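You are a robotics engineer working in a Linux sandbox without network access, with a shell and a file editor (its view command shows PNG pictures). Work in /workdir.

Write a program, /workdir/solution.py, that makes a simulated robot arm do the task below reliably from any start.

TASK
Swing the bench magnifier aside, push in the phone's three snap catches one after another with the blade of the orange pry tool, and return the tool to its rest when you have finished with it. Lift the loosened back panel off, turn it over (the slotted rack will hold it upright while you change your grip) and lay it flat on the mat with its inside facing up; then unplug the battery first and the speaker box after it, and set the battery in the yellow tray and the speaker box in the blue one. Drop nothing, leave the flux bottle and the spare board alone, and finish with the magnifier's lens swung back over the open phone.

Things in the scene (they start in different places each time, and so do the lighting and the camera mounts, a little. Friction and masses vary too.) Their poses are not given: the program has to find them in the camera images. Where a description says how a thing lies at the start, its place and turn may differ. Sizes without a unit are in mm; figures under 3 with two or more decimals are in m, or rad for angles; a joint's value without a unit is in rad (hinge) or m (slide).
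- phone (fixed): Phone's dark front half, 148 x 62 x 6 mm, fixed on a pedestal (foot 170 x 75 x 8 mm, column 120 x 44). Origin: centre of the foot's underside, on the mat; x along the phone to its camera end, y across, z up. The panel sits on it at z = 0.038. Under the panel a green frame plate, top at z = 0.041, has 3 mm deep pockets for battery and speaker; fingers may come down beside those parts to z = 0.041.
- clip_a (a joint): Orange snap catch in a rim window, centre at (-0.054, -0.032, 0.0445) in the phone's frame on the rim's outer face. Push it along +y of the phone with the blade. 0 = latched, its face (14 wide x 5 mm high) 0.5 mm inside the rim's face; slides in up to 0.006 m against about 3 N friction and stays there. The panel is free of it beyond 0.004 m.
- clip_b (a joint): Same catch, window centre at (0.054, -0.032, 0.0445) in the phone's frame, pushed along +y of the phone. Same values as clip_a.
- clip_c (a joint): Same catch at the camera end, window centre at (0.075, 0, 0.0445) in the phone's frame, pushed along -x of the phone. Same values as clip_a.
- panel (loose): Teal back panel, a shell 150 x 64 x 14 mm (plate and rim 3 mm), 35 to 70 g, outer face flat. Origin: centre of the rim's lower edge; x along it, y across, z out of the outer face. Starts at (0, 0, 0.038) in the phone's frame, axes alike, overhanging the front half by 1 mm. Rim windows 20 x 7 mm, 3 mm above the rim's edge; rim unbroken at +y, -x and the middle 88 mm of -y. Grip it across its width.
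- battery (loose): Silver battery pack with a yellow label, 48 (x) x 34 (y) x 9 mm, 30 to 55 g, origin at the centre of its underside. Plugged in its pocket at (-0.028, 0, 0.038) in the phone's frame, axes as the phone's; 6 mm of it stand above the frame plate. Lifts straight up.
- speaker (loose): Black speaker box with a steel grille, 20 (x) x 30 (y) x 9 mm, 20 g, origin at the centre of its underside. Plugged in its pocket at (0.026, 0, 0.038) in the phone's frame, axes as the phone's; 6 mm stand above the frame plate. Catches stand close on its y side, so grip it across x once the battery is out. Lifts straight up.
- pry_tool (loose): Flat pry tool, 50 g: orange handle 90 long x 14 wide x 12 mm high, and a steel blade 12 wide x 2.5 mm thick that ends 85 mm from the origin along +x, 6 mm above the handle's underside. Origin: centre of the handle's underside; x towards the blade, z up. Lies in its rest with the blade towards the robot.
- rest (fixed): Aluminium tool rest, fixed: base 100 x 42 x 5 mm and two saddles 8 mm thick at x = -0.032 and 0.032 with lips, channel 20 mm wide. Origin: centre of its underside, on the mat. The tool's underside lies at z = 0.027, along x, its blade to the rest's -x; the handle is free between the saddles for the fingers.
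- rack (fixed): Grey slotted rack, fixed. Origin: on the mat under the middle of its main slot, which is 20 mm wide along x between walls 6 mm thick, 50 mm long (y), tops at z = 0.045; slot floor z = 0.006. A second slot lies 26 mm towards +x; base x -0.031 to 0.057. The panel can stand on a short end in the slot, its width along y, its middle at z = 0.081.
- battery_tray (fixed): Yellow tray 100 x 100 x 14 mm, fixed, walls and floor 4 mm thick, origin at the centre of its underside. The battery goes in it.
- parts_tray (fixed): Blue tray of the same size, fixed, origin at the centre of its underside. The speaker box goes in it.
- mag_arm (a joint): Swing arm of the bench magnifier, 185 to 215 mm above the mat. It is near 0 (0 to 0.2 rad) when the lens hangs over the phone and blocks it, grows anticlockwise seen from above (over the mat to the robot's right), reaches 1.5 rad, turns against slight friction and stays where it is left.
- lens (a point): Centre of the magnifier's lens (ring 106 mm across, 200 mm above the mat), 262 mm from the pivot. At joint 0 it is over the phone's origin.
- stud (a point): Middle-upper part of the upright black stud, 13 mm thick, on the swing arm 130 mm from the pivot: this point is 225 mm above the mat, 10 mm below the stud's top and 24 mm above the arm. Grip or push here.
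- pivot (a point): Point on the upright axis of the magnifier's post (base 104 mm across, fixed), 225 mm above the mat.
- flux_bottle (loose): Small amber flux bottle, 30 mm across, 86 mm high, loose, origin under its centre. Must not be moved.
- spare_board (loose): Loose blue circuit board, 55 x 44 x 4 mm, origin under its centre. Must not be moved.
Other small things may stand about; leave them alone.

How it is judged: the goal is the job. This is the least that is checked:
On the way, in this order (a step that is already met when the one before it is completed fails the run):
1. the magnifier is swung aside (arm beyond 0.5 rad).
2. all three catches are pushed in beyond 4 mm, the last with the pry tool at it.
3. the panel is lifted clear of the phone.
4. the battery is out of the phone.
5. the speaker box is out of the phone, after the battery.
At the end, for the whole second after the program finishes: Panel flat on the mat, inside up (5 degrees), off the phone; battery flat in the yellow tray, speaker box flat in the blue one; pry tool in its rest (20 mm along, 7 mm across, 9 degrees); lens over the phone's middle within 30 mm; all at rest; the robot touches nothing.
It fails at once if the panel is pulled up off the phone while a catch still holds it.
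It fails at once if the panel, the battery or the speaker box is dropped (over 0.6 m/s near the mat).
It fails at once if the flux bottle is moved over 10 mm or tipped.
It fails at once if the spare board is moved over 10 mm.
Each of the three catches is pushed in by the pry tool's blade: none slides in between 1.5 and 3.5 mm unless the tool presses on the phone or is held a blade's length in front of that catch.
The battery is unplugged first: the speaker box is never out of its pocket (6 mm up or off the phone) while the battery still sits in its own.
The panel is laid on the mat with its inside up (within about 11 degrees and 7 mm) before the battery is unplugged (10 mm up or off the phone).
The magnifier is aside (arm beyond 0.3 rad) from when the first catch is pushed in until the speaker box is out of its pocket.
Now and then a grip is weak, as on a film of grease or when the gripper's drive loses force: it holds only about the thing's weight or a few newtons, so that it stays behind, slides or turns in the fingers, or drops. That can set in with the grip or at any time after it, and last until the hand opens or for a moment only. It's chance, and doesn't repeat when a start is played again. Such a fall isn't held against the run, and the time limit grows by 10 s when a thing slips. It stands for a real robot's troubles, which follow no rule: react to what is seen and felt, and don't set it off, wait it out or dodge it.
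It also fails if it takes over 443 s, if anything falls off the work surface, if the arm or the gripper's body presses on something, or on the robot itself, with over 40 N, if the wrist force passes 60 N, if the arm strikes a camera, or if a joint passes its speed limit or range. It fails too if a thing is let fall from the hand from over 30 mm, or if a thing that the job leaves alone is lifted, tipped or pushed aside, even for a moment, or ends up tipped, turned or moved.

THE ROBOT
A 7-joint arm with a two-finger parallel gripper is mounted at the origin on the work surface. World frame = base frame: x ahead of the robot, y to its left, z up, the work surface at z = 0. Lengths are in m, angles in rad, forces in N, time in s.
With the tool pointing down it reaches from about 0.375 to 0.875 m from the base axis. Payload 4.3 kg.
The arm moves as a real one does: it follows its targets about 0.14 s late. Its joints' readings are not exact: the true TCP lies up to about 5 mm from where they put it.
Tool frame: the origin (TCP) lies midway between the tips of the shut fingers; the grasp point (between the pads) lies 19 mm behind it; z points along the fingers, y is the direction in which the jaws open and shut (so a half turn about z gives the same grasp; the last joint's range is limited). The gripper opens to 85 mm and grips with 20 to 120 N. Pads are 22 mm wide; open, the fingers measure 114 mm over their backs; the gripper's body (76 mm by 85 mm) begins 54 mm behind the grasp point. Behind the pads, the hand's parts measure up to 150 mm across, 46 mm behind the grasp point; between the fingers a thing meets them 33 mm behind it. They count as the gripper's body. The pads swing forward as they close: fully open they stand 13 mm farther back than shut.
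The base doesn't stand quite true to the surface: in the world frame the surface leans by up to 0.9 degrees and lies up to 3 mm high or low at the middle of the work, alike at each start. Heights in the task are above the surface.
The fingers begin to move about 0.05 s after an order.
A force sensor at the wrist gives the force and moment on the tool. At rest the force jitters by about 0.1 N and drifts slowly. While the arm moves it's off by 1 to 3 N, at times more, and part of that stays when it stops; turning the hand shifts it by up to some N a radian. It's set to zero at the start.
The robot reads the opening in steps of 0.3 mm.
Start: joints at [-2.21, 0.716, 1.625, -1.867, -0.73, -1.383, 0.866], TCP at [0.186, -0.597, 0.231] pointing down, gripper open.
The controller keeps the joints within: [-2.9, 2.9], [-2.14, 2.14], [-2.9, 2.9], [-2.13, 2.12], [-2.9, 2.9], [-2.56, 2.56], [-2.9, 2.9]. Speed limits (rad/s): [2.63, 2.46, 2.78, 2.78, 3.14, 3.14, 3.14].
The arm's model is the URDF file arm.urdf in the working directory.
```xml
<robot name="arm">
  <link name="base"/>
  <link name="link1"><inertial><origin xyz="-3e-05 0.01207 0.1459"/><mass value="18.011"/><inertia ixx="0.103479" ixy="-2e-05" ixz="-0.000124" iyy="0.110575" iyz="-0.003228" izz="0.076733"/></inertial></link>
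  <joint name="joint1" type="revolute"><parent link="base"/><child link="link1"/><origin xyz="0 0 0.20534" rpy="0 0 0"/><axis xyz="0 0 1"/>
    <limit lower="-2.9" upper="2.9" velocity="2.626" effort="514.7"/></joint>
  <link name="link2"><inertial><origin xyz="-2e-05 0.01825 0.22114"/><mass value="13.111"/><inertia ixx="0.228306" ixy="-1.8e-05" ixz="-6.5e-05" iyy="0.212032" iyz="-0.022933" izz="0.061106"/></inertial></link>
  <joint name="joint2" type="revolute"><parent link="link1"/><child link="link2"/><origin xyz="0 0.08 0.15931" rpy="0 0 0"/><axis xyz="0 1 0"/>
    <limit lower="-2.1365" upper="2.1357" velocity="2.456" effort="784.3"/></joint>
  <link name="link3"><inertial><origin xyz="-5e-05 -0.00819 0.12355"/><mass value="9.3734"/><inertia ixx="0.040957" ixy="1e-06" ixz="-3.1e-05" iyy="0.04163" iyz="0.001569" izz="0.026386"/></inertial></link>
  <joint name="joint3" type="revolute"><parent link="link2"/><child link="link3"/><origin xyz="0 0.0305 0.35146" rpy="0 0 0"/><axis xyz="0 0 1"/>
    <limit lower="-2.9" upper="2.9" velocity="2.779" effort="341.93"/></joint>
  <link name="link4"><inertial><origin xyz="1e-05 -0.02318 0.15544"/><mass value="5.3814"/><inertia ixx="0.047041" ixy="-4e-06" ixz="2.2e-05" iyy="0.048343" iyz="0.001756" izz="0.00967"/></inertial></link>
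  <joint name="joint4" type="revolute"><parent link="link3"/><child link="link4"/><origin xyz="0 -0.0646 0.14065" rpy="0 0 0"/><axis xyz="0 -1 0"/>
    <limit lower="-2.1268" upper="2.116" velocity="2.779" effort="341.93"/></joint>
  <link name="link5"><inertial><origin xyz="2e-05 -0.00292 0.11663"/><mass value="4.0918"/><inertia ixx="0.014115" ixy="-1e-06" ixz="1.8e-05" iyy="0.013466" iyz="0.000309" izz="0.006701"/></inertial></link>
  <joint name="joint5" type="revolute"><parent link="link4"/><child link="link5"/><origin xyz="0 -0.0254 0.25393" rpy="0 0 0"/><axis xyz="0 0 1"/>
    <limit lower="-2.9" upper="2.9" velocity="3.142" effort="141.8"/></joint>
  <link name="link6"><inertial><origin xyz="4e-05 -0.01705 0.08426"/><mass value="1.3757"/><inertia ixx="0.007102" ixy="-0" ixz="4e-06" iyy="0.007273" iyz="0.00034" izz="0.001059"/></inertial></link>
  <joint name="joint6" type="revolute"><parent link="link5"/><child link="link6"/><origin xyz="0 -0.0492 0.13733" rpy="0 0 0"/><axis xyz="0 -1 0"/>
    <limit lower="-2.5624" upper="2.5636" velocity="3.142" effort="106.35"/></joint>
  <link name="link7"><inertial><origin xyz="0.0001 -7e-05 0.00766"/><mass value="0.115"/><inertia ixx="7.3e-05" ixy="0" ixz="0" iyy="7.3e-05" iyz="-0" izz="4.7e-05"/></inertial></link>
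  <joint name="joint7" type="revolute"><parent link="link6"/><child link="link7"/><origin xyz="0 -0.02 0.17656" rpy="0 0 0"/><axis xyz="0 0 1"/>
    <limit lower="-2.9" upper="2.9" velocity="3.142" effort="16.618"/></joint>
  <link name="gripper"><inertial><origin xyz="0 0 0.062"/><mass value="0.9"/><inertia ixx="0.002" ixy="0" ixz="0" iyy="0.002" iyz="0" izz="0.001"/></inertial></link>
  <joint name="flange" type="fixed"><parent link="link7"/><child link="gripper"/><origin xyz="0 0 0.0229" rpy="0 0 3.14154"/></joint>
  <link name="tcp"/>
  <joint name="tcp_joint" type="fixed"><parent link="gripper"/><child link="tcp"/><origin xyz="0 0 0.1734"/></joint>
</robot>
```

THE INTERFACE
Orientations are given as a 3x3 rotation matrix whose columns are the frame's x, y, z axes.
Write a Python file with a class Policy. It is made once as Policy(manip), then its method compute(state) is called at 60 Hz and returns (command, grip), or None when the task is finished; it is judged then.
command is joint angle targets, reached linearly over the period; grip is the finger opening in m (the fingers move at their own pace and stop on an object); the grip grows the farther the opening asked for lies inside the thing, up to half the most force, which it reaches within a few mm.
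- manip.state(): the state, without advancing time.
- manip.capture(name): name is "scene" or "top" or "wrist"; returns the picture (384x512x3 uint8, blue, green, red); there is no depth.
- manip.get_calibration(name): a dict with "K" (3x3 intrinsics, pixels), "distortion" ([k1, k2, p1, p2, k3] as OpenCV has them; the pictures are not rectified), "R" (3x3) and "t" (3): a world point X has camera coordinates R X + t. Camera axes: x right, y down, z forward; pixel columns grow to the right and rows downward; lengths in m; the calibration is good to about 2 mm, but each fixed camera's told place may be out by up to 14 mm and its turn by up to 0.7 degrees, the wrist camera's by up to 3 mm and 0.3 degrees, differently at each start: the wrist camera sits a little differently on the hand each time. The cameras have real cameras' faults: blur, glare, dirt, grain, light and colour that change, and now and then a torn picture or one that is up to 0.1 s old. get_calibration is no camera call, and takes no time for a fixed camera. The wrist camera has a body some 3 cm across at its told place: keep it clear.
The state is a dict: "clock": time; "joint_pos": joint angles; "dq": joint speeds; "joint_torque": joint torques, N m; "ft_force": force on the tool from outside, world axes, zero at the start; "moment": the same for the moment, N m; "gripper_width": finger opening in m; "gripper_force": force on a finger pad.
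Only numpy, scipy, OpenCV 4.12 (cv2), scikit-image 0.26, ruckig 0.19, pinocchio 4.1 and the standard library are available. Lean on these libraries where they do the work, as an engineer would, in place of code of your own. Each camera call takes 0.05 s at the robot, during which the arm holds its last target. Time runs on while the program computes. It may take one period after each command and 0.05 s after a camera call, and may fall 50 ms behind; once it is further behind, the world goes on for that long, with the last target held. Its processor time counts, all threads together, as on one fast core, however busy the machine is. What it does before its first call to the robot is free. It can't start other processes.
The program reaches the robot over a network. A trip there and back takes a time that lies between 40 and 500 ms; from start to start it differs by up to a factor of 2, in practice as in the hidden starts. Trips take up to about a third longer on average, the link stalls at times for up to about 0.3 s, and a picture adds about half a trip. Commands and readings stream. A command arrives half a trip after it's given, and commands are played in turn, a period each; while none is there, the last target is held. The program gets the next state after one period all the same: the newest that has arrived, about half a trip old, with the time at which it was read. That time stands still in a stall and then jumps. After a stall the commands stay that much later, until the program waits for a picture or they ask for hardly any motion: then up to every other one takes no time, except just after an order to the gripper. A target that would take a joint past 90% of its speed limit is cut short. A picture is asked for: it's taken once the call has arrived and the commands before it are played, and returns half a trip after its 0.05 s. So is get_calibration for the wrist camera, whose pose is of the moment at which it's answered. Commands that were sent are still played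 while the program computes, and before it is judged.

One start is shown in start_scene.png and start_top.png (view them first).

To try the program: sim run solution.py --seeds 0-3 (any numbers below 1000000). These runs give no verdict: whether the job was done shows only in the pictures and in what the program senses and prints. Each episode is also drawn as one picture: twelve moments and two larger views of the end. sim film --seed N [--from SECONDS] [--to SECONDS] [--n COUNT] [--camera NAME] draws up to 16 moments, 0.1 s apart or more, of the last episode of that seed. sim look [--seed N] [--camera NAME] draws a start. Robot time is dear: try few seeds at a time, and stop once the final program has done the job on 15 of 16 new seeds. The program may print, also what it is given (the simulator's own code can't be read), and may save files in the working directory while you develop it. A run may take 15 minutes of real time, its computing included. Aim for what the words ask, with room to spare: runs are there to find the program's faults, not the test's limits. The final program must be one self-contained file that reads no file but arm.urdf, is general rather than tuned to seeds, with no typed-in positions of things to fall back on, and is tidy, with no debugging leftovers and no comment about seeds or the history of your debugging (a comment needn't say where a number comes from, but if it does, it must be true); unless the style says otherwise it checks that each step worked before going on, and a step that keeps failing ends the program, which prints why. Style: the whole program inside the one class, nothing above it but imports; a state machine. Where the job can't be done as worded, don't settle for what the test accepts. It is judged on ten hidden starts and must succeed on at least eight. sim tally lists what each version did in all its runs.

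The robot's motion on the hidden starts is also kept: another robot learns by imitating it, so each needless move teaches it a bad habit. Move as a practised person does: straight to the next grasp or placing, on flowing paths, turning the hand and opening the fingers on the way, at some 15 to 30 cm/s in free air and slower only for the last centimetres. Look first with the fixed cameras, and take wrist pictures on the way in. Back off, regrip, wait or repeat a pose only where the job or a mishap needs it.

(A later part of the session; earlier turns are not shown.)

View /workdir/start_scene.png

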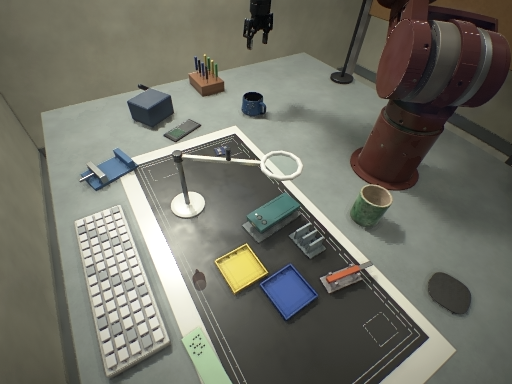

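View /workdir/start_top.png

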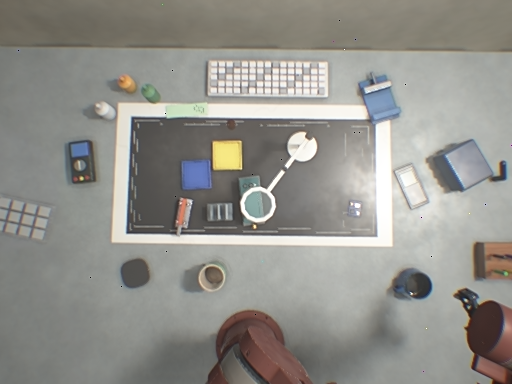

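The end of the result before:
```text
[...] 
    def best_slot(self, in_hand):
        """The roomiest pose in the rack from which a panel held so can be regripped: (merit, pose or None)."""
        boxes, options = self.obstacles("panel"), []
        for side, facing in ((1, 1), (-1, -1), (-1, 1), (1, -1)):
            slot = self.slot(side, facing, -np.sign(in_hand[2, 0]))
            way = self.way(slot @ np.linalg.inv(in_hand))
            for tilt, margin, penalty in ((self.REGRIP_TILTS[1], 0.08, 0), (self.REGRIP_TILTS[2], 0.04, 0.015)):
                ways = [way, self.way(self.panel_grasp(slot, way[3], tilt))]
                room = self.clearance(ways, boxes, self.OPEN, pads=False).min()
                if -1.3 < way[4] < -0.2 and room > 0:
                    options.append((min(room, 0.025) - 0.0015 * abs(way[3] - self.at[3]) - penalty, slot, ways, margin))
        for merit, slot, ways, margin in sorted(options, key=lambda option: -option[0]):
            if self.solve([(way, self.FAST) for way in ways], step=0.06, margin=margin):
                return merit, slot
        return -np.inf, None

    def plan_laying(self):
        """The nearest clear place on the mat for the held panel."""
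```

```bash
cd /workdir; sed -n 305,392p solution.py; awk 'length>120{print FNR": "$0}' solution.py
```

```bash
cd /workdir; sed -n 665,850p solution.py; sed -n 1085,1300p solution.py
```

```text
        return "withdraw" if arrived else "swing_back"

    def withdraw(self):
        yield from self.move(*self.leaving)
        yield from self.settle()
        return "done"

    def recover(self):
        """After a mishap: goes on if the thing is still in the hand, else looks for it."""
        self.failed(self.mishap)
        if self.held:
            self.opening, self.sure = self.firm, False
            yield from self.wait(0.7)
        yield from self.settle()
        self.leaving = self.rise(0.03)
        if self.held and not self.empty_handed():
            return "return_tool" if self.held == "tool" else self.interrupted
        if self.held:
            self.held, self.opening = None, self.firm + 0.008
        return "search" if self.wanted else self.interrupted

    def search(self):
        """Finds the wanted thing with the wrist camera and picks the job up from where it lies."""
        name = self.wanted
        last, tall = self.poses[name], name == "panel" and abs(self.poses[name][2, 0]) > 0.4
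        if tall and self.at[2] < 0.18:
            self.leaving = self.rise(0.18 - self.at[2])
        for offset in ((0, 0), (0, 0.13), (0, -0.13), (0.11, 0), (-0.11, 0)):
            view = yield from self.look_at(last[:2, 3] + offset, 0.2 if tall else 0.13)
            quality = self.find(name, view)
            if quality > 0.55 and not (quality > 0.68 and self.in_place(name)):
                x, y, z = self.poses[name][:3, 3]
                view = yield from self.look_at((x, y), 0.2 if self.standing(self.poses[name]) else z + 0.09)
                quality = self.find(name, view)
            if quality > 0.68:
                break
        else:
            raise self.GiveUp(f"the {name} can't be found")
        if name == "tool":
            return "sight_rack" if self.in_place(name) and not self.catches_left else "take_tool"
        if name == "panel":
            return "take_part" if self.in_place(name) else "take_panel"
        return self.next_part() if self.in_place(name) else "take_part"

    # ------------------------------------------------------------------ actions

    def swing(self, angle):
        """Turns the magnifier to a joint angle, its stud loose between the fingers; True if it got there."""
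        def at_stud(direction, z):
            pivot = self.poses["magnifier"][:2, 3]
            return self.frame(*pivot, z, direction) @ self.frame(self.STUD_RADIUS, yaw=np.pi) @ self.hand()

        yield from self.travel(at_stud(self.yaw(self.poses["magnifier"]), 0.275), opening=0.05)
        view = yield from self.sight("magnifier", span=0.026, turn=0.05)
        if "phone" not in self.sighted:
            self.locate("phone", view, span=0.02, turn=0.45)
        start = self.yaw(self.poses["magnifier"])
        x, y = self.poses["phone"][:2, 3] - self.poses["magnifier"][:2, 3]
        end = start + self.wrap(np.arctan2(y, x) + angle - start)
        yield from self.move((at_stud(start, 0.25), self.NEAR), (at_stud(start, 0.215), self.NEAR),
                             opening=(1.9, 0.0155), blend=0.3)
        yield from self.wait(0.2)
        yield from self.move(*[(at_stud(a, 0.215), 0.15) for a in np.linspace(start, end, 15)[1:]], blend=0.6)
        yield from self.wait(0.15)
        self.opening, self.leaving = 0.05, self.rise(0.045)
        self.poses["magnifier"] = self.frame(*self.poses["magnifier"][:3, 3], end)
        yield from self.sight("magnifier", span=0.002, turn=0.08)
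        if abs(self.wrap(self.yaw(self.poses["magnifier"]) - end)) < 0.06:
            return True
        self.failed("the magnifier didn't go where it was swung")
        return False

    def press(self, at_rim, feed, inward):
        """Feeds the blade in, slowly near the catch's stop; the depth at which it's stopped, or None."""
        sent, rest = (self.at - at_rim)[:3] @ inward, -self.state["ft_force"] @ inward
        while sent < self.CATCH_STOP + 0.006:
            sent += (0.01 if sent < self.CATCH_STOP else 0.003) * self.PERIOD
            yield from self.step_to(at_rim + sent * feed)
            depth = (self.hand_pose(self.state["joint_pos"])[:3, 3] - at_rim[:3]) @ inward
            force = -self.state["ft_force"] @ inward
            if depth < -0.002:
                rest += 0.2 * (force - rest)
            elif force - rest > 6:
                yield from self.step_to(at_rim + (depth - 0.0005) * feed)
                return depth
        return None

    def pick(self, name):
200:         yield from self.travel(self.pose(standoff), (at_rim - 0.012 * feed, self.NEAR / 2), (at_rim - 0.003 * feed, self.FINE))
403:         yield from self.travel(self.frame(z=height) @ grasp, *self.descent(self.frame(z=short) @ grasp), opening=opening)
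424:         self.in_hand = self.frame(z=self.FLEX) @ np.linalg.inv(self.hand_pose(self.state["joint_pos"])) @ self.poses[name]
467:             pose, quality = self.fit(shape, self.sweep(shape, view, [expected], np.eye(3)[:2], 0.004)[0], view, self.LEVEL)
471:                 self.poses[name] = self.nudge(expected, [*(pose - expected)[:2, 3], 0, 0, 0, self.yaw(pose) - self.yaw(expected)])
553:             room = self.clearance([at_rim + s * feed for s in (-self.STANDOFF, -0.008, self.CATCH_STOP)], boxes, self.opening)
561:         groups = {"tool": (across_y[1:], across_y[:1]), "battery": (across_y, across_x), "speaker": (across_x, across_y)}
564:                 (0, 0.4, -0.4), (0.02, 0.012, 0.005)[name != "tool":], groups[name], (-0.002, 0.002, 0.0042, 0.006)[name != "tool":]):
565:             grasps = [(middle @ self.frame(z=height + 0.011 * abs(tilt), yaw=turn) @ self.hand(tilt) @ self.frame(z=self.setback(w)), w)
569:                         and self.clearance([self.way(grasp)], boxes, w + play, pads=False)[0] > 0 and self.reachable(grasp)):
575:         tips = self.apply(grasp, [[x, side * (w / 2 + y), z - self.setback(w)] for w in (width, opening) for side in (-1, 1)
576:                                   for x in (-0.011, 0, 0.011) for y, z in ((0.001, 0), (0.004, 0), (0.008, 0), (0.009, -0.01))])
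607:                 merit = min(self.clearance([way], boxes, self.OPEN, pads=False)[0], 0.025) - 0.002 * abs(way[3] - self.at[3])
617:         """The panel in the rack, given three signs: the slot's side, the way its outer face looks, the way its x points."""
671:         return self.solve([(self.way(self.frame(z=z) @ hand), self.FAST) for z in (0.04, 0)], step=0.06, margin=0.12) is not None
706:             boxes += [(self.frame(x, y), (1, 1, 0.115)) for x, y in ((x0 - 1, 0), (x1 + 1, 0), (0, y0 - 1), (0, y1 + 1))]
724:         half = [(0.02, 0.022, -0.091, 0.022), (-0.02, 0.022, -0.091, 0.022), (0, y / 2 + 0.005, -0.068 - back / 2, 0.021),
1068:             answers = np.array([cv2.filter2D(plane[part], -1, f) for _, f in self.stencils[stencil]]) * (free & where)[part]
1113:             "battery": [(self.box((31, 25.5, 0), (0, 0, 9.2)), self.YELLOW), (self.box((48, 34, 0), (0, 0, 9)), self.SILVER)],
1125:         planes = [cv2.warpAffine(p, np.c_[np.eye(2) * (1 + s), -s * centre], p.shape[::-1], borderMode=cv2.BORDER_REPLICATE)
1129:                 "image": cv2.GaussianBlur(cv2.merge(planes), (0, 0), 0.8), "open": np.zeros(picture.shape[:2], np.uint8)}
1163:             weights = [(np.linalg.norm((self.surveyed[other] - self.surveyed[n])[:2, 3]) + 0.05) ** -2 for n in self.sighted]
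1174:         """Sees whether the held tool or panel has slid or turned between the pads, and notes how; False if it can't tell."""
1184:             starts = self.sweep(shape, view, self.turned(expected, hand[:3, 1], pads, 0.9, 0.05), expected[:3, ::2].T[:2], 0.036, 0.003)
1231:         """Whether the panel at a pose shows the copper sheet of its inside; as last known if glare hides its colours."""
1244:         results = [(quality * (at_home and self.looks_right(name, pose, view)), self.frame(*pose[:2, 3], home[2, 3], self.yaw(pose)), True)]
1252:             results += [result for result in self.resting_fits(name, name, upright, view) if self.looks_right(name, result[1], view)]
1256:                             for quality, pose, flat in self.resting_fits(name, face, start, view) if self.looks_right(face, pose, view)]
1270:             turned = self.turned(self.frame(x, y, z), (0, 0, 1), (x, y, z), np.pi / 2, 0.01 / np.hypot(*self.SIZES[name][:2]))
1273:                 if all(np.linalg.norm((start - other)[:2, 3]) > 0.015 for other in starts) and self.looks_right(face, start, view):
1316:         strengths = [self.find_edges(view, uv, normals, np.tile(c, (len(uv), 1)), 2)[1] for c in (self.WHITE, self.DARK)]
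1340:                 hull = cv2.convexHull(np.float32(self.project(view, self.apply(pose, corners))), returnPoints=False).ravel()
1397:             shift = np.stack([((self.project(view, points + 1e-4 * e) - uv) * normals).sum(1) / 1e-4 for e in np.eye(3)], 1)
```

```text
        place = spot @ np.linalg.inv(self.in_hand)
        ways = [self.way(self.frame(z=z) @ place) for z in (0.1, 0.05, 0)]
        return (self.clearance(ways, boxes or self.obstacles(), self.OPEN).min() > margin
                and self.solve([(way, self.FAST) for way in ways], step=0.06, margin=0.12) is not None)

    def reachable(self, hand):
        return self.solve([(self.way(self.frame(z=z) @ hand), self.FAST) for z in (0.04, 0)], step=0.06, margin=0.12) is not None

    @staticmethod
    def make_solids():
        """Per thing, boxes that enclose it: [(size, centre)] in mm."""
        def shell(a, b, height, wall, floor):
            return ([((a, b, wall), (0, 0, floor))]
                    + [((a, wall, height), (0, s * (b - wall) / 2, height / 2)) for s in (-1, 1)]
                    + [((wall, b, height), (s * (a - wall) / 2, 0, height / 2)) for s in (-1, 1)])

        return {
            "phone": [((170, 75, 8), (0, 0, 4)), ((148, 62, 41), (0, 0, 20.5)), ((16, 16, 25), (-85, 0, 12))],
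            "panel": shell(150, 64, 14, 3, 12.5),
            "battery": [((48, 34, 9), (0, 0, 4.5))],
            "speaker": [((20, 30, 9), (0, 0, 4.5))],
            "tool": [((130, 14, 12), (20, 0, 6))],
            "rest": [((110, 42, 5), (0, 0, -24.5))] + [((10, 34, 34), (x, 0, -10)) for x in (-32, 32)],
            "rack": [((88, 60, 6), (0, 0, 3)), ((58, 50, 45), (0, 0, 22.5))],
            "yellow tray": shell(100, 100, 14, 4, 2),
            "blue tray": shell(100, 100, 14, 4, 2),
            "bottle": [((32, 20, 52), (0, 0, 26)), ((20, 32, 52), (0, 0, 26)), ((12, 12, 88), (0, 0, 44))],
            "board": [((70, 70, 6), (0, 0, 3))],
            "magnifier": [((104, 104, 14), (0, 0, 7)), ((30, 30, 220), (0, 0, 110)), ((210, 16, 20), (105, 0, 195)),
                          ((14, 14, 35), (130, 0, 218)), ((106, 106, 20), (262, 0, 200))]}

    def obstacles(self, *without):
        """Boxes round the things, whatever stands round the mat, and the scene camera: (inverse poses, half sizes)."""
        boxes = [(pose @ self.frame(*np.divide(centre, 1000)), np.divide(size, 2000))
                 for name, pose in self.poses.items() if name not in (self.held, *without)
                 for size, centre in self.solids[name]]
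        inside = [self.mat[::2] - 0.055, self.mat[1::2] + 0.055]
        if self.wanted and not self.held:
            inside += [self.poses[self.wanted][:2, 3] + margin for margin in (-0.06, 0.06)]
        (x0, y0), (x1, y1) = np.min(inside, 0), np.max(inside, 0)
        if "surroundings" not in without:
            boxes += [(self.frame(x, y), (1, 1, 0.115)) for x, y in ((x0 - 1, 0), (x1 + 1, 0), (0, y0 - 1), (0, y1 + 1))]
        scene = self.cameras["scene"]
        boxes.append((self.frame(*-scene["R"].T @ scene["t"]), (0.05, 0.05, 0.05)))
        return np.linalg.inv([pose for pose, _ in boxes]), np.array([half for _, half in boxes])

    @staticmethod
    def distance(points, boxes):
        """From each point to the nearest box; negative inside one."""
        inverse, half = boxes
        flat = np.float32(points.reshape(-1, 3))
        gaps = [abs(flat @ np.float32(inverse[:, k, :3].T) + np.float32(inverse[:, k, 3])) - np.float32(half[:, k])
                for k in range(3)]
        inside = np.minimum(np.maximum(np.maximum(gaps[0], gaps[1]), gaps[2]), 0)
        return (np.sqrt(sum(np.maximum(gap, 0) ** 2 for gap in gaps)) + inside).min(1).reshape(points.shape[:-1])

    def clearance(self, ways, boxes, opening, pads=True):
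        """For each way, the room round the wrist and the hand; round the pads and their load too, unless told not."""
        y, back = opening / 2, self.setback(opening)
        half = [(0.02, 0.022, -0.091, 0.022), (-0.02, 0.022, -0.091, 0.022), (0, y / 2 + 0.005, -0.068 - back / 2, 0.021),
                (0, y + 0.021, -0.053 - back, 0.013), (0, y / 2 + 0.037, -0.072 - 1.4 * back, 0.014),
                (0, 0.054, -0.092 - 1.7 * back, 0.014)]
        half += [(0, y + 0.002, -0.009 - back, 0.011), (0, y + 0.005, -0.028 - back, 0.012)] * pads
        balls = half + [(x, -y, z, radius) for x, y, z, radius in half]
        balls += [(0, 0, -0.135, 0.045), (0, 0, -0.2, 0.045), (0, 0, -0.27, 0.05), (0, 0, -0.373, 0.115),
                  (0.084, 0.008, -0.143, 0.022)]
        if self.held and pads:
            a, b, c = np.divide(self.SIZES[self.held], 2)
            ahead = self.BLADE_TIP[0] if self.held == "tool" else a
            balls += [(*self.apply(self.in_hand, [x, y, c]), c + 0.001) for x in np.linspace(c - a, ahead - c, 8)
                      for y in np.linspace(c - b, b - c, 1 + int(b / 0.012))]
        balls, ways = np.array(balls), np.array(ways)
        turns = Rotation.from_euler("ZYX", ways[:, 3:6] + [0, 0, np.pi]).as_matrix()
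        points = np.einsum("nij,pj->npi", turns, balls[:, :3]) + ways[:, None, :3]
        return (self.distance(points, boxes) - balls[:, 3]).min(1)

    def route(self, start, end, opening):
        """Ways between two others: the arc that is best for its length and for the room it keeps."""
        boxes, up = self.obstacles(), np.eye(7)[2]
        arcs = [[start, end]]
        for top in min(start[2], end[2]) + np.arange(0.02, 0.3, 0.02):
            for shares in ((0.33, 0.67), (0.15, 0.85), (0, 0.7), (0.3, 1), (0, 1)):
                over = [start + s * (end - start) for s in shares]
                arcs.append([start, *(way + max(top - way[2], 0) * up for way in over), end])
        spans = [np.cumsum([0] + [self.length(leg) + 1e-6 for leg in np.diff(arc, axis=0)]) for arc in arcs]
        best, least = None, np.inf
        for span, arc in sorted(zip(spans, arcs), key=lambda pair: pair[0][-1]):
            if span[-1] >= least:
                break
            s, step = np.linspace(0, span[-1], 3 + int(span[-1] / 0.012), retstep=True)
            ways = sum(np.array([np.interp(s + ahead, span, k) for k in np.transpose(arc)]).T
                       for ahead in (-0.035, -0.012, 0.012, 0.035)) / 4  # corners get cut
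            squeeze = np.maximum(1 - self.clearance(ways, boxes, opening) / self.ROOM, 0)
            cost = span[-1] + 30 * step * (squeeze ** 4).sum()
            if cost < least:
                best, least = arc, cost
        return best[1:-1]

    def rise(self, height, speed=NEAR):
        return [(self.at + height * np.eye(7)[2], speed)]

    def descent(self, goal):
        """Legs that come straight down on a hand pose."""
        return [(self.frame(z=0.007) @ goal, self.NEAR * 0.7), (goal, self.FINE * 0.8)]

    # ------------------------------------------------------------------ motion

    def legs_to(self, goal, opening=0.0):
        """Legs that take the hand clear of here and across to a pose."""
        start, end = self.leaving[-1][0] if self.leaving else self.at, self.way(goal)
        arc = self.route(start, end, max(self.opening, opening))
        legs, self.leaving = self.leaving, []
        return legs + [(way, self.FAST) for way in (*arc, end)]

    def travel(self, goal, *then, opening=None):
        """One flowing move to a hand pose and on by more legs, setting the fingers on the way."""
        clear, legs = len(self.leaving), self.legs_to(goal, opening or 0.0)
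        if opening and opening < self.opening:  # no faster than the fingers close
            span = self.length(legs[-1][0] - (legs[clear - 1][0] if clear else self.at))
            speed = (span + 0.001) / ((self.opening - opening) / self.FINGER_SPEED + 0.15)
            legs[clear:] = [(way, min(speed, self.FAST)) for way, _ in legs[clear:]]
        yield from self.move(*legs, *then, opening=opening and (clear, opening))

    def move(self, *legs, opening=None, blend=0.45):
        """Runs through the legs (pose or way, speed) with rounded corners, watching force and grip.

        opening: (after how many legs, the finger opening ordered then).
        """
        legs = [(self.way(goal) if np.ndim(goal) == 2 else goal, speed) for goal, speed in legs]
        path = self.solve(legs)
        if path is None:
            raise self.GiveUp(f"the arm can't reach {np.round(legs[-1][0][:3], 3)}")
        knots, times, ends = path
        cue = np.interp(opening[0], np.arange(len(ends)), ends) + blend / 2 if opening else np.inf
        n = round(blend / self.PERIOD)
        window = np.hanning(n + 2)[1:-1]
        clock = np.arange(2 - n, times[-1] / self.PERIOD + n) * self.PERIOD
        track = np.array([np.convolve(np.interp(clock, times, k), window / window.sum(), "valid") for k in knots.T]).T
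        blocked = 0  # periods in a row with a force against the motion
        for tick, row in enumerate(track):
            if tick * self.PERIOD >= cue:
                self.opening = opening[1]
            self.q, self.at = row[:7], row[7:]
            yield
            reading, force = self.state, self.state["ft_force"]
            lead = self.at[:3] - self.hand_pose(reading["joint_pos"])[:3, 3]
            blocked = blocked + 1 if np.linalg.norm(force) > self.BUMP and force @ lead < -0.001 * self.BUMP else 0
            if blocked and self.held:
                self.sure = False
            if blocked > 4:
                yield from self.back_off(track[:tick + 1]) if np.linalg.norm(lead) < 0.03 else self.brake(track, tick)
                raise self.Mishap(f"the hand bumped into something in state {self.state_name}")
            if self.held and self.empty_handed():
                sinking = lead[2] < -0.003 and np.hypot(*lead[:2]) < 0.02
                yield from self.back_off(track[:tick + 1]) if sinking else self.brake(track, tick)
                self.drop_held(reading)

    def brake(self, track, tick):
        """Comes to rest along a track."""
        for index in tick + np.cumsum(np.linspace(1, 0, 14)):
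            self.q, self.at = np.split(np.array([np.interp(index, np.arange(len(track)), k) for k in track.T]), 2)
            yield

    def back_off(self, track):
        """Retraces a track to 5 mm short of where the readings have the hand."""
        stopped = np.linalg.norm(track[:, :7] - self.state["joint_pos"], axis=1).argmin()
        behind = np.flatnonzero(np.linalg.norm(track[:stopped + 1, 7:10] - track[stopped, 7:10], axis=1) > 0.005)
        start, end = track[-1], track[behind[-1] if len(behind) else 0]
        ticks = 8 + int(abs(end - start)[:7].max() / self.PERIOD)
        for s in np.sin(np.arange(1, ticks + 1) / ticks * np.pi / 2):
            self.q, self.at = np.split(start + s * (end - start), 2)
            yield

    def step_to(self, way):
        q = self.inverse(self.q, way)
        if q is None:
            raise self.GiveUp(f"the arm can't reach {np.round(way[:3], 3)}")
        self.q, self.at = q, way
        yield
        if self.held and self.empty_handed():
            self.drop_held(self.state)

    def solve(self, legs, step=0.015, margin=0.03):
        """Rows of joint angles and way along straight legs from here, their times and the legs' times; or None."""
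        q, at = self.q, self.at
        knots, times, ends = [np.r_[q, at]], [0.0], [0.0]
                                (away(lens) < 0.075) & (abs(away(pivot) - 0.262) < 0.015))
        orange = either(r - g - 0.5 * np.maximum(2 * g - b - r, 0))
        found["tool"] = search("tool", orange, 0.055)
        found["bottle"] = search("bottle", orange, 0.03)
        grey = [view - cv2.medianBlur(np.uint8(view), 51) for view in high.mean(0)]
        grey = 40 * np.tanh(np.maximum(0.7 * grey[0] + 0.3 * grey[1], 0) / 40) * (inset > 0)
        found["rack"] = search("rack", grey, 0.075, (inset > 0.02) & (away(found["tool"]) > 0.08) & (away(lens) > 0.08))
        found["board"] = search("board", blue * (inset > 0.02), 0.04, (inset > 0.035) & (away(found["phone"]) > 0.125))
        found["tool"] = found["rest"] = found["tool"] @ self.frame(z=0.027)
        self.surveyed = {name: self.frame(*shift / 2) @ pose for name, pose in found.items()}
        self.poses = dict(self.surveyed)
        self.seat_parts()
        self.mat = np.r_[self.grid_x[[i0, i1]] + shift[0] / 2, self.grid_y[[j0, j1]] + shift[1] / 2]
        return min(scores) > 2

    # ------------------------------------------------------------------ wrist camera

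    def make_shapes(self):
        """Per thing, convex parts whose outlines are edges of a colour: [(corners, colour)]."""
        return {
            "hand": [(np.vstack([self.HAND_EDGES[::-1, ::-1] * [1, -1, 1], self.HAND_EDGES]), self.DARK)],
            "magnifier": [(self.drum(52, 0, 12), self.WHITE), (self.drum(6.5, 201, 235, 130), self.DARK)]
            + [(np.array([[[a, y, 201], [b, y, 201]] for a, b, y in ((x0, x1, 6), (x1, x0, -6))]) / 1000, self.WHITE)
               for x0, x1 in ((45, 120), (160, 205))],
            "phone": [(self.box((150, 64, 14), (0, 0, 45), 0.6), self.TEAL)],
            "panel": [(self.box((150, 64, 14), (0, 0, 7), 0.6), self.DIM_TEAL)],
            "bottle": [(np.vstack([self.drum(15, 0, 42), self.drum(7, 50, 55)]), self.ORANGE)],
            "tool": [(self.box((90, 14, 12), (0, 0, 6), 1.2), self.ORANGE)],
            "battery": [(self.box((31, 25.5, 0), (0, 0, 9.2)), self.YELLOW), (self.box((48, 34, 0), (0, 0, 9)), self.SILVER)],
            "speaker": [(self.box((11.5, 21, 0), (0, 0, 9.2)), self.WHITE)],
            "battery's underside": [(self.box((48, 34, 0), (0, 0, 9)), self.SILVER)],
            "speaker's underside": [(self.box((21, 31, 9), (0, 0, 4.5), 0.5), self.DARK)],
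            "yellow tray": [(self.box((100, 100, 14), (0, 0, 7)), self.YELLOW)],
            "blue tray": [(self.box((100, 100, 14), (0, 0, 7)), self.BLUE)],
            "rack": [(self.box((6, 50, 0), (x, 0, 45)), self.WHITE) for x in (-26, 0, 26)]
            + [(self.box((88, 60, 6), (0, 0, 3)), self.WHITE)]}

    def make_view(self, picture, hand, opening=None):
        """A wrist picture in linear light with its camera's pose, and what the hand leaves open."""
        centre = self.wrist["K"][:2, 2]
        planes = [cv2.warpAffine(p, np.c_[np.eye(2) * (1 + s), -s * centre], p.shape[::-1], borderMode=cv2.BORDER_REPLICATE)
                  for p, s in zip(cv2.split(cv2.LUT(picture, self.linear)), self.FRINGE)]
        inverse = np.linalg.inv(hand @ self.mount)
        view = {**self.wrist, "R": inverse[:3, :3], "t": inverse[:3, 3], "hand": hand,
                "image": cv2.GaussianBlur(cv2.merge(planes), (0, 0), 0.8), "open": np.zeros(picture.shape[:2], np.uint8)}
        view["open"][4:-4, 5:-5] = 255
        if opening is not None:
            y, z = opening / 2, -self.setback(opening)
            pad = ((y - 0.002, z), (y + 0.008, z), (y + 0.016, z - 0.012), (y - 0.002, z - 0.04), (y + 0.016, z - 0.04))
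            links = ((y, z - 0.042), (y + 0.032, z - 0.05), (0.075, -0.1), (0.004, -0.1))
            palm = ((0, -0.07), (0.05, -0.07), (0, -0.1), (0.05, -0.1))
            for side in (-1, 1):
                for profile, xs in ((pad, (-0.012, 0.012)), (links, (-0.019, 0.016)), (palm, (-0.02, 0.009))):
                    corners = self.apply(hand, [[x, side * b, c] for x in xs for b, c in profile])
                    cv2.fillConvexPoly(view["open"], cv2.convexHull(np.int32(self.project(view, corners))), 0)
        return view

    def calibrate_mount(self, picture):
        """Corrects the wrist camera's told place by where it sees the open fingers."""
        view, sigma = self.make_view(picture, np.eye(4)), [0.002] * 3 + [0.003] * 3
        rough, _ = self.fit(self.shapes["hand"], np.eye(4), view, sigma)
        pose, quality = self.fit(self.shapes["hand"], rough, view, sigma, prior=np.eye(4))
        if quality > 0.7:
            self.mount = np.linalg.inv(pose) @ self.mount
        return quality > 0.7

    def locate(self, name, view, span, turn, least=0.45):
        """Measures a thing that stands level near where it is expected; False if it isn't seen."""
        shape, expected = self.shapes[name], self.poses[name]
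        turned = self.turned(expected, (0, 0, 1), expected[:3, 3], turn, 0.0035 / abs(np.vstack(
            [corners.reshape(-1, 3) for corners, _ in shape])[:, :2]).max())
        pose, quality = self.fit(shape, self.sweep(shape, view, turned, np.eye(3)[:2], span)[0], view, self.LEVEL)
        if quality < least:
            return False
        self.poses[name] = self.frame(*pose[:2, 3], expected[2, 3], self.yaw(pose))
        # What the fixed cameras got wrong here, they got wrong nearby too.
        self.sighted[name] = (pose - self.surveyed[name])[:2, 3]
        for other in self.surveyed.keys() - self.sighted.keys():
            weights = [(np.linalg.norm((self.surveyed[other] - self.surveyed[n])[:2, 3]) + 0.05) ** -2 for n in self.sighted]
            self.poses[other] = self.frame(*np.average(list(self.sighted.values()), 0, weights)) @ self.surveyed[other]
        if self.catches_left:
            self.seat_parts()
        return True

    def seat_parts(self):
        for name, x in self.SEATS.items():
            self.poses[name] = self.poses["phone"] @ self.frame(x, 0, 0.038)

    def check_held(self, view):
        """Sees whether the held tool or panel has slid or turned between the pads, and notes how; False if it can't tell."""
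        name, hand = self.held, view["hand"]
        shape, expected = self.shapes[name], hand @ self.in_hand
        if name == "tool":
            view = {**view, "open": np.full_like(view["open"], 255)}  # the handle shows between the fingers
        _, as_gripped = self.fit(shape, expected, view, self.GRIPPED, own=True)
        pose, _ = self.fit(shape, expected, view, self.SLIPPED, own=True)
        pose, quality = self.fit(shape, pose, view, self.SLIPPED, prior=expected, own=True)
        if quality < (0.6 if self.sure else 0.8):
            pads = self.apply(hand, [0, 0, -0.005 - self.setback(self.opening)])
            starts = self.sweep(shape, view, self.turned(expected, hand[:3, 1], pads, 0.9, 0.05), expected[:3, ::2].T[:2], 0.036, 0.003)
            other, merit = max((self.fit(shape, start, view, 2 * self.SLIPPED, own=True, reaches=self.FAR_REACHES[2:])
                                for start in starts[:16]), key=lambda result: result[1])
            if merit > max(quality + 0.15, 0.65):
                pose, quality = other, merit
        moved = np.linalg.norm(self.apply(pose - expected, [[x, 0, 0.006] for x in (-0.08, 0.08)]), axis=1).max()
        noise = (0.0065 if name == "tool" else 0.0025) * (1 if self.sure else 0.6)
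        if quality > max(as_gripped + 0.03, 0.5) and moved > noise:
            self.in_hand, self.sure = np.linalg.inv(hand) @ pose, False
            print(f"{self.state['clock']:.1f} s: the {name} has shifted {1000 * moved:.0f} mm in the fingers")
        elif quality < (0.4 if self.sure else 0.5):
            self.sure = False
            return False
        return True

    def fit_standing(self, panel, view):
        """Measures the panel where it stands in the rack, as a lean about its foot: (pose, quality)."""
        view = {**view, "open": view["open"].copy()}
        walls = self.apply(self.poses["rack"], self.box((60, 70, 50), (0, 0, 25)))
        cv2.fillConvexPoly(view["open"], cv2.convexHull(np.int32(self.project(view, walls))), 0)
        to_foot = self.frame(-0.075 * np.sign(panel[2, 0]), 0, 0.007)
        shape = [(self.apply(np.linalg.inv(to_foot), corners), colour) for corners, colour in self.shapes["panel"]]
        foot = panel @ to_foot
        starts = self.sweep(shape, view, self.turned(foot, foot[:3, 1], foot[:3, 3], 0.2, 0.01), foot[:3, 1:2].T, 0.012)
        pose, quality = self.fit(shape, starts[0], view, (0.0006, 0.004, 0.001, 0.03, 0.1, 0.01), own=True)
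        return pose @ np.linalg.inv(to_foot), quality

    def looks_right(self, face, pose, view):
        """Whether the picture has a face's colour where a fit puts it."""
        corners, colour = self.shapes[face][0]
        centre = corners.mean(0)
        rays = np.vstack([corners - centre, (corners - centre) * [1, 0, 1], (corners - centre) * [0, 1, 1]])
        inner, rim = (self.light(view, pose, np.vstack([centre + scale * rays for scale in scales]))
                      for scales in ((0.2, 0.4, 0.6, 0.8), (1.35,)))
        hue = inner - inner.mean(1, keepdims=True)
        if colour in (self.WHITE, self.SILVER, self.DARK):
            grey = abs(hue).mean() < 0.2 * inner.mean()
            darkest, brightest = np.percentile(inner.mean(1), (15, 85))
            if face == "speaker":
                return grey and np.median(inner) > 1.3 * np.percentile(rim.mean(1), 90)
            return grey and brightest < 2 * darkest and (colour != self.DARK or np.median(inner) < 1.2 * np.median(rim))
        if face == "panel" and (abs(np.linalg.inv(pose) @ self.poses["battery"])[:2, 3] < (0.06, 0.02)).all():
            if self.looks_right("battery", self.poses["battery"], view):
                return False  # the open phone has the panel's outline, and nearly its colour
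        return np.mean(hue @ colour > 0.8 * np.linalg.norm(hue, axis=1) * np.linalg.norm(colour)) > 0.3

    def inside_up(self, panel, view):
        """Whether the panel at a pose shows the copper sheet of its inside; as last known if glare hides its colours."""
        light = self.light(view, panel, np.mgrid[-0.035:0.035:15j, -0.01:0.01:3j, 0.007:1].reshape(3, -1).T)
        copper, teal = (np.mean(light @ colour > 0.12 * light.mean(1)) for colour in (self.ORANGE, self.TEAL))
        return copper > 0.2 or (teal < 0.7 and self.poses["panel"][2, 2] < 0)

    def find(self, name, view):
        """Searches a wrist picture for a thing that may lie anyhow, and notes its pose; returns the fit's quality."""
        shape, last = self.shapes[name], self.poses[name]
        home = self.tool_home if name == "tool" else self.poses["phone"] @ self.frame(self.SEATS[name], 0, 0.038)
        start = self.sweep(shape, view, [home], home[:3, :1].T, 0.03)[0] if name == "tool" else home
        pose, quality = self.fit(shape, start, view, self.LEVEL)
        slack = (0.03, 0.005) if name == "tool" else (0.003, 0.003)
        at_home = (abs(np.linalg.inv(home) @ pose)[:2, 3] < slack).all()
        results = [(quality * (at_home and self.looks_right(name, pose, view)), self.frame(*pose[:2, 3], home[2, 3], self.yaw(pose)), True)]
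        if name == "panel":
            for side in (1, -1):
                facing = 1 if last[:3, 2] @ self.poses["rack"][:3, 0] > 0 else -1
                pose, quality = self.fit_standing(self.slot(side, facing, 1), view)
                results.append((quality, pose, True))
        if not self.standing(last):
            upright = last if last[2, 2] > 0 else self.flipped(name, last)
            results += [result for result in self.resting_fits(name, name, upright, view) if self.looks_right(name, result[1], view)]
        for face, worth in ((name, 1), (f"{name}'s underside", 0.9)):
            if face in self.shapes and max(result[0] for result in results) < (0.82 if face == name else 0.7):
                results += [(worth * quality, pose, flat) for start in self.candidates(name, face, view)
                            for quality, pose, flat in self.resting_fits(name, face, start, view) if self.looks_right(face, pose, view)]
        quality, pose, self.sure = max(results, key=lambda result: result[0] + 0.14 * (result[2] and name != "panel"))
        if name == "panel" and not self.standing(pose) and self.inside_up(pose, view):
            pose = self.flipped(name, pose)
        if name == "tool" and pose is not results[0][1]:
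            pose = max(pose, pose @ self.frame(yaw=np.pi), key=lambda end: self.blade_edges(end, view))
        if quality > 0.55:
            self.poses[name] = pose
        return quality

    def candidates(self, name, face, view):
        """Rough level poses, low and high, at which a picture may show a face of a thing."""
        x, y = self.apply(view["hand"], [0.045, 0, 0])[:2]
        for z in (0.003, 0.04):
            turned = self.turned(self.frame(x, y, z), (0, 0, 1), (x, y, z), np.pi / 2, 0.01 / np.hypot(*self.SIZES[name][:2]))
            starts = []
            for start in self.sweep(self.shapes[face], view, turned, np.eye(3)[:2], 0.12, 0.003):
                if all(np.linalg.norm((start - other)[:2, 3]) > 0.015 for other in starts) and self.looks_right(face, start, view):
                    starts.append(start)
            yield from starts[:3]

    def resting_fits(self, name, face, start, view):
        """Fits of a thing seen roughly at a pose, flat or aslant: [(quality, pose, whether flat)]."""
        shape, results = self.shapes[face], []
        for pose in self.grounded(name, self.frame(*start[:3, 3], self.yaw(start)), view):
            flat, quality = self.fit(shape, pose, view, self.LEVEL)
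            results.append((quality, self.frame(*flat[:2, 3], pose[2, 3], self.yaw(flat)), True))
        for reaches in (self.REACHES, self.FAR_REACHES):
            rough, _ = self.fit(shape, start, view, self.LOOSE, own=True, reaches=reaches)
            # Only the panel is large enough for its size in the picture to tell its height.
            for pose in [rough] if name == "panel" else self.grounded(name, rough, view):
                pose, quality = self.fit(shape, pose, view, self.LEANING, own=True)
                lowest = self.underside(name, pose)[:, 2].min()
                fallen_flat = self.underside(name, self.frame(*pose[:2, 3], lowest + 0.006, self.yaw(pose)))
                if lowest > -0.008 and self.distance(fallen_flat, self.obstacles(name)).min() < 0.004:
                    results.append((quality - 0.08, pose, False))  # there is something to lean on
        return results

    def grounded(self, name, pose, view):
        """A pose slid along the line of sight to each place where the thing would rest on something."""
        under, sight = self.underside(name, pose), pose[:3, 3] + view["R"].T @ view["t"]
        shifts = (np.arange(0, 0.053, 0.001) - under[:, 2].min())[:, None] * sight / sight[2]
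        boxes = self.obstacles(name, "surroundings")
        above, below = (self.distance(under + shifts[:, None] + (0, 0, z), boxes).min(1) for z in (0.0005, -0.0005))
        below[0] = -1  # the mat
```

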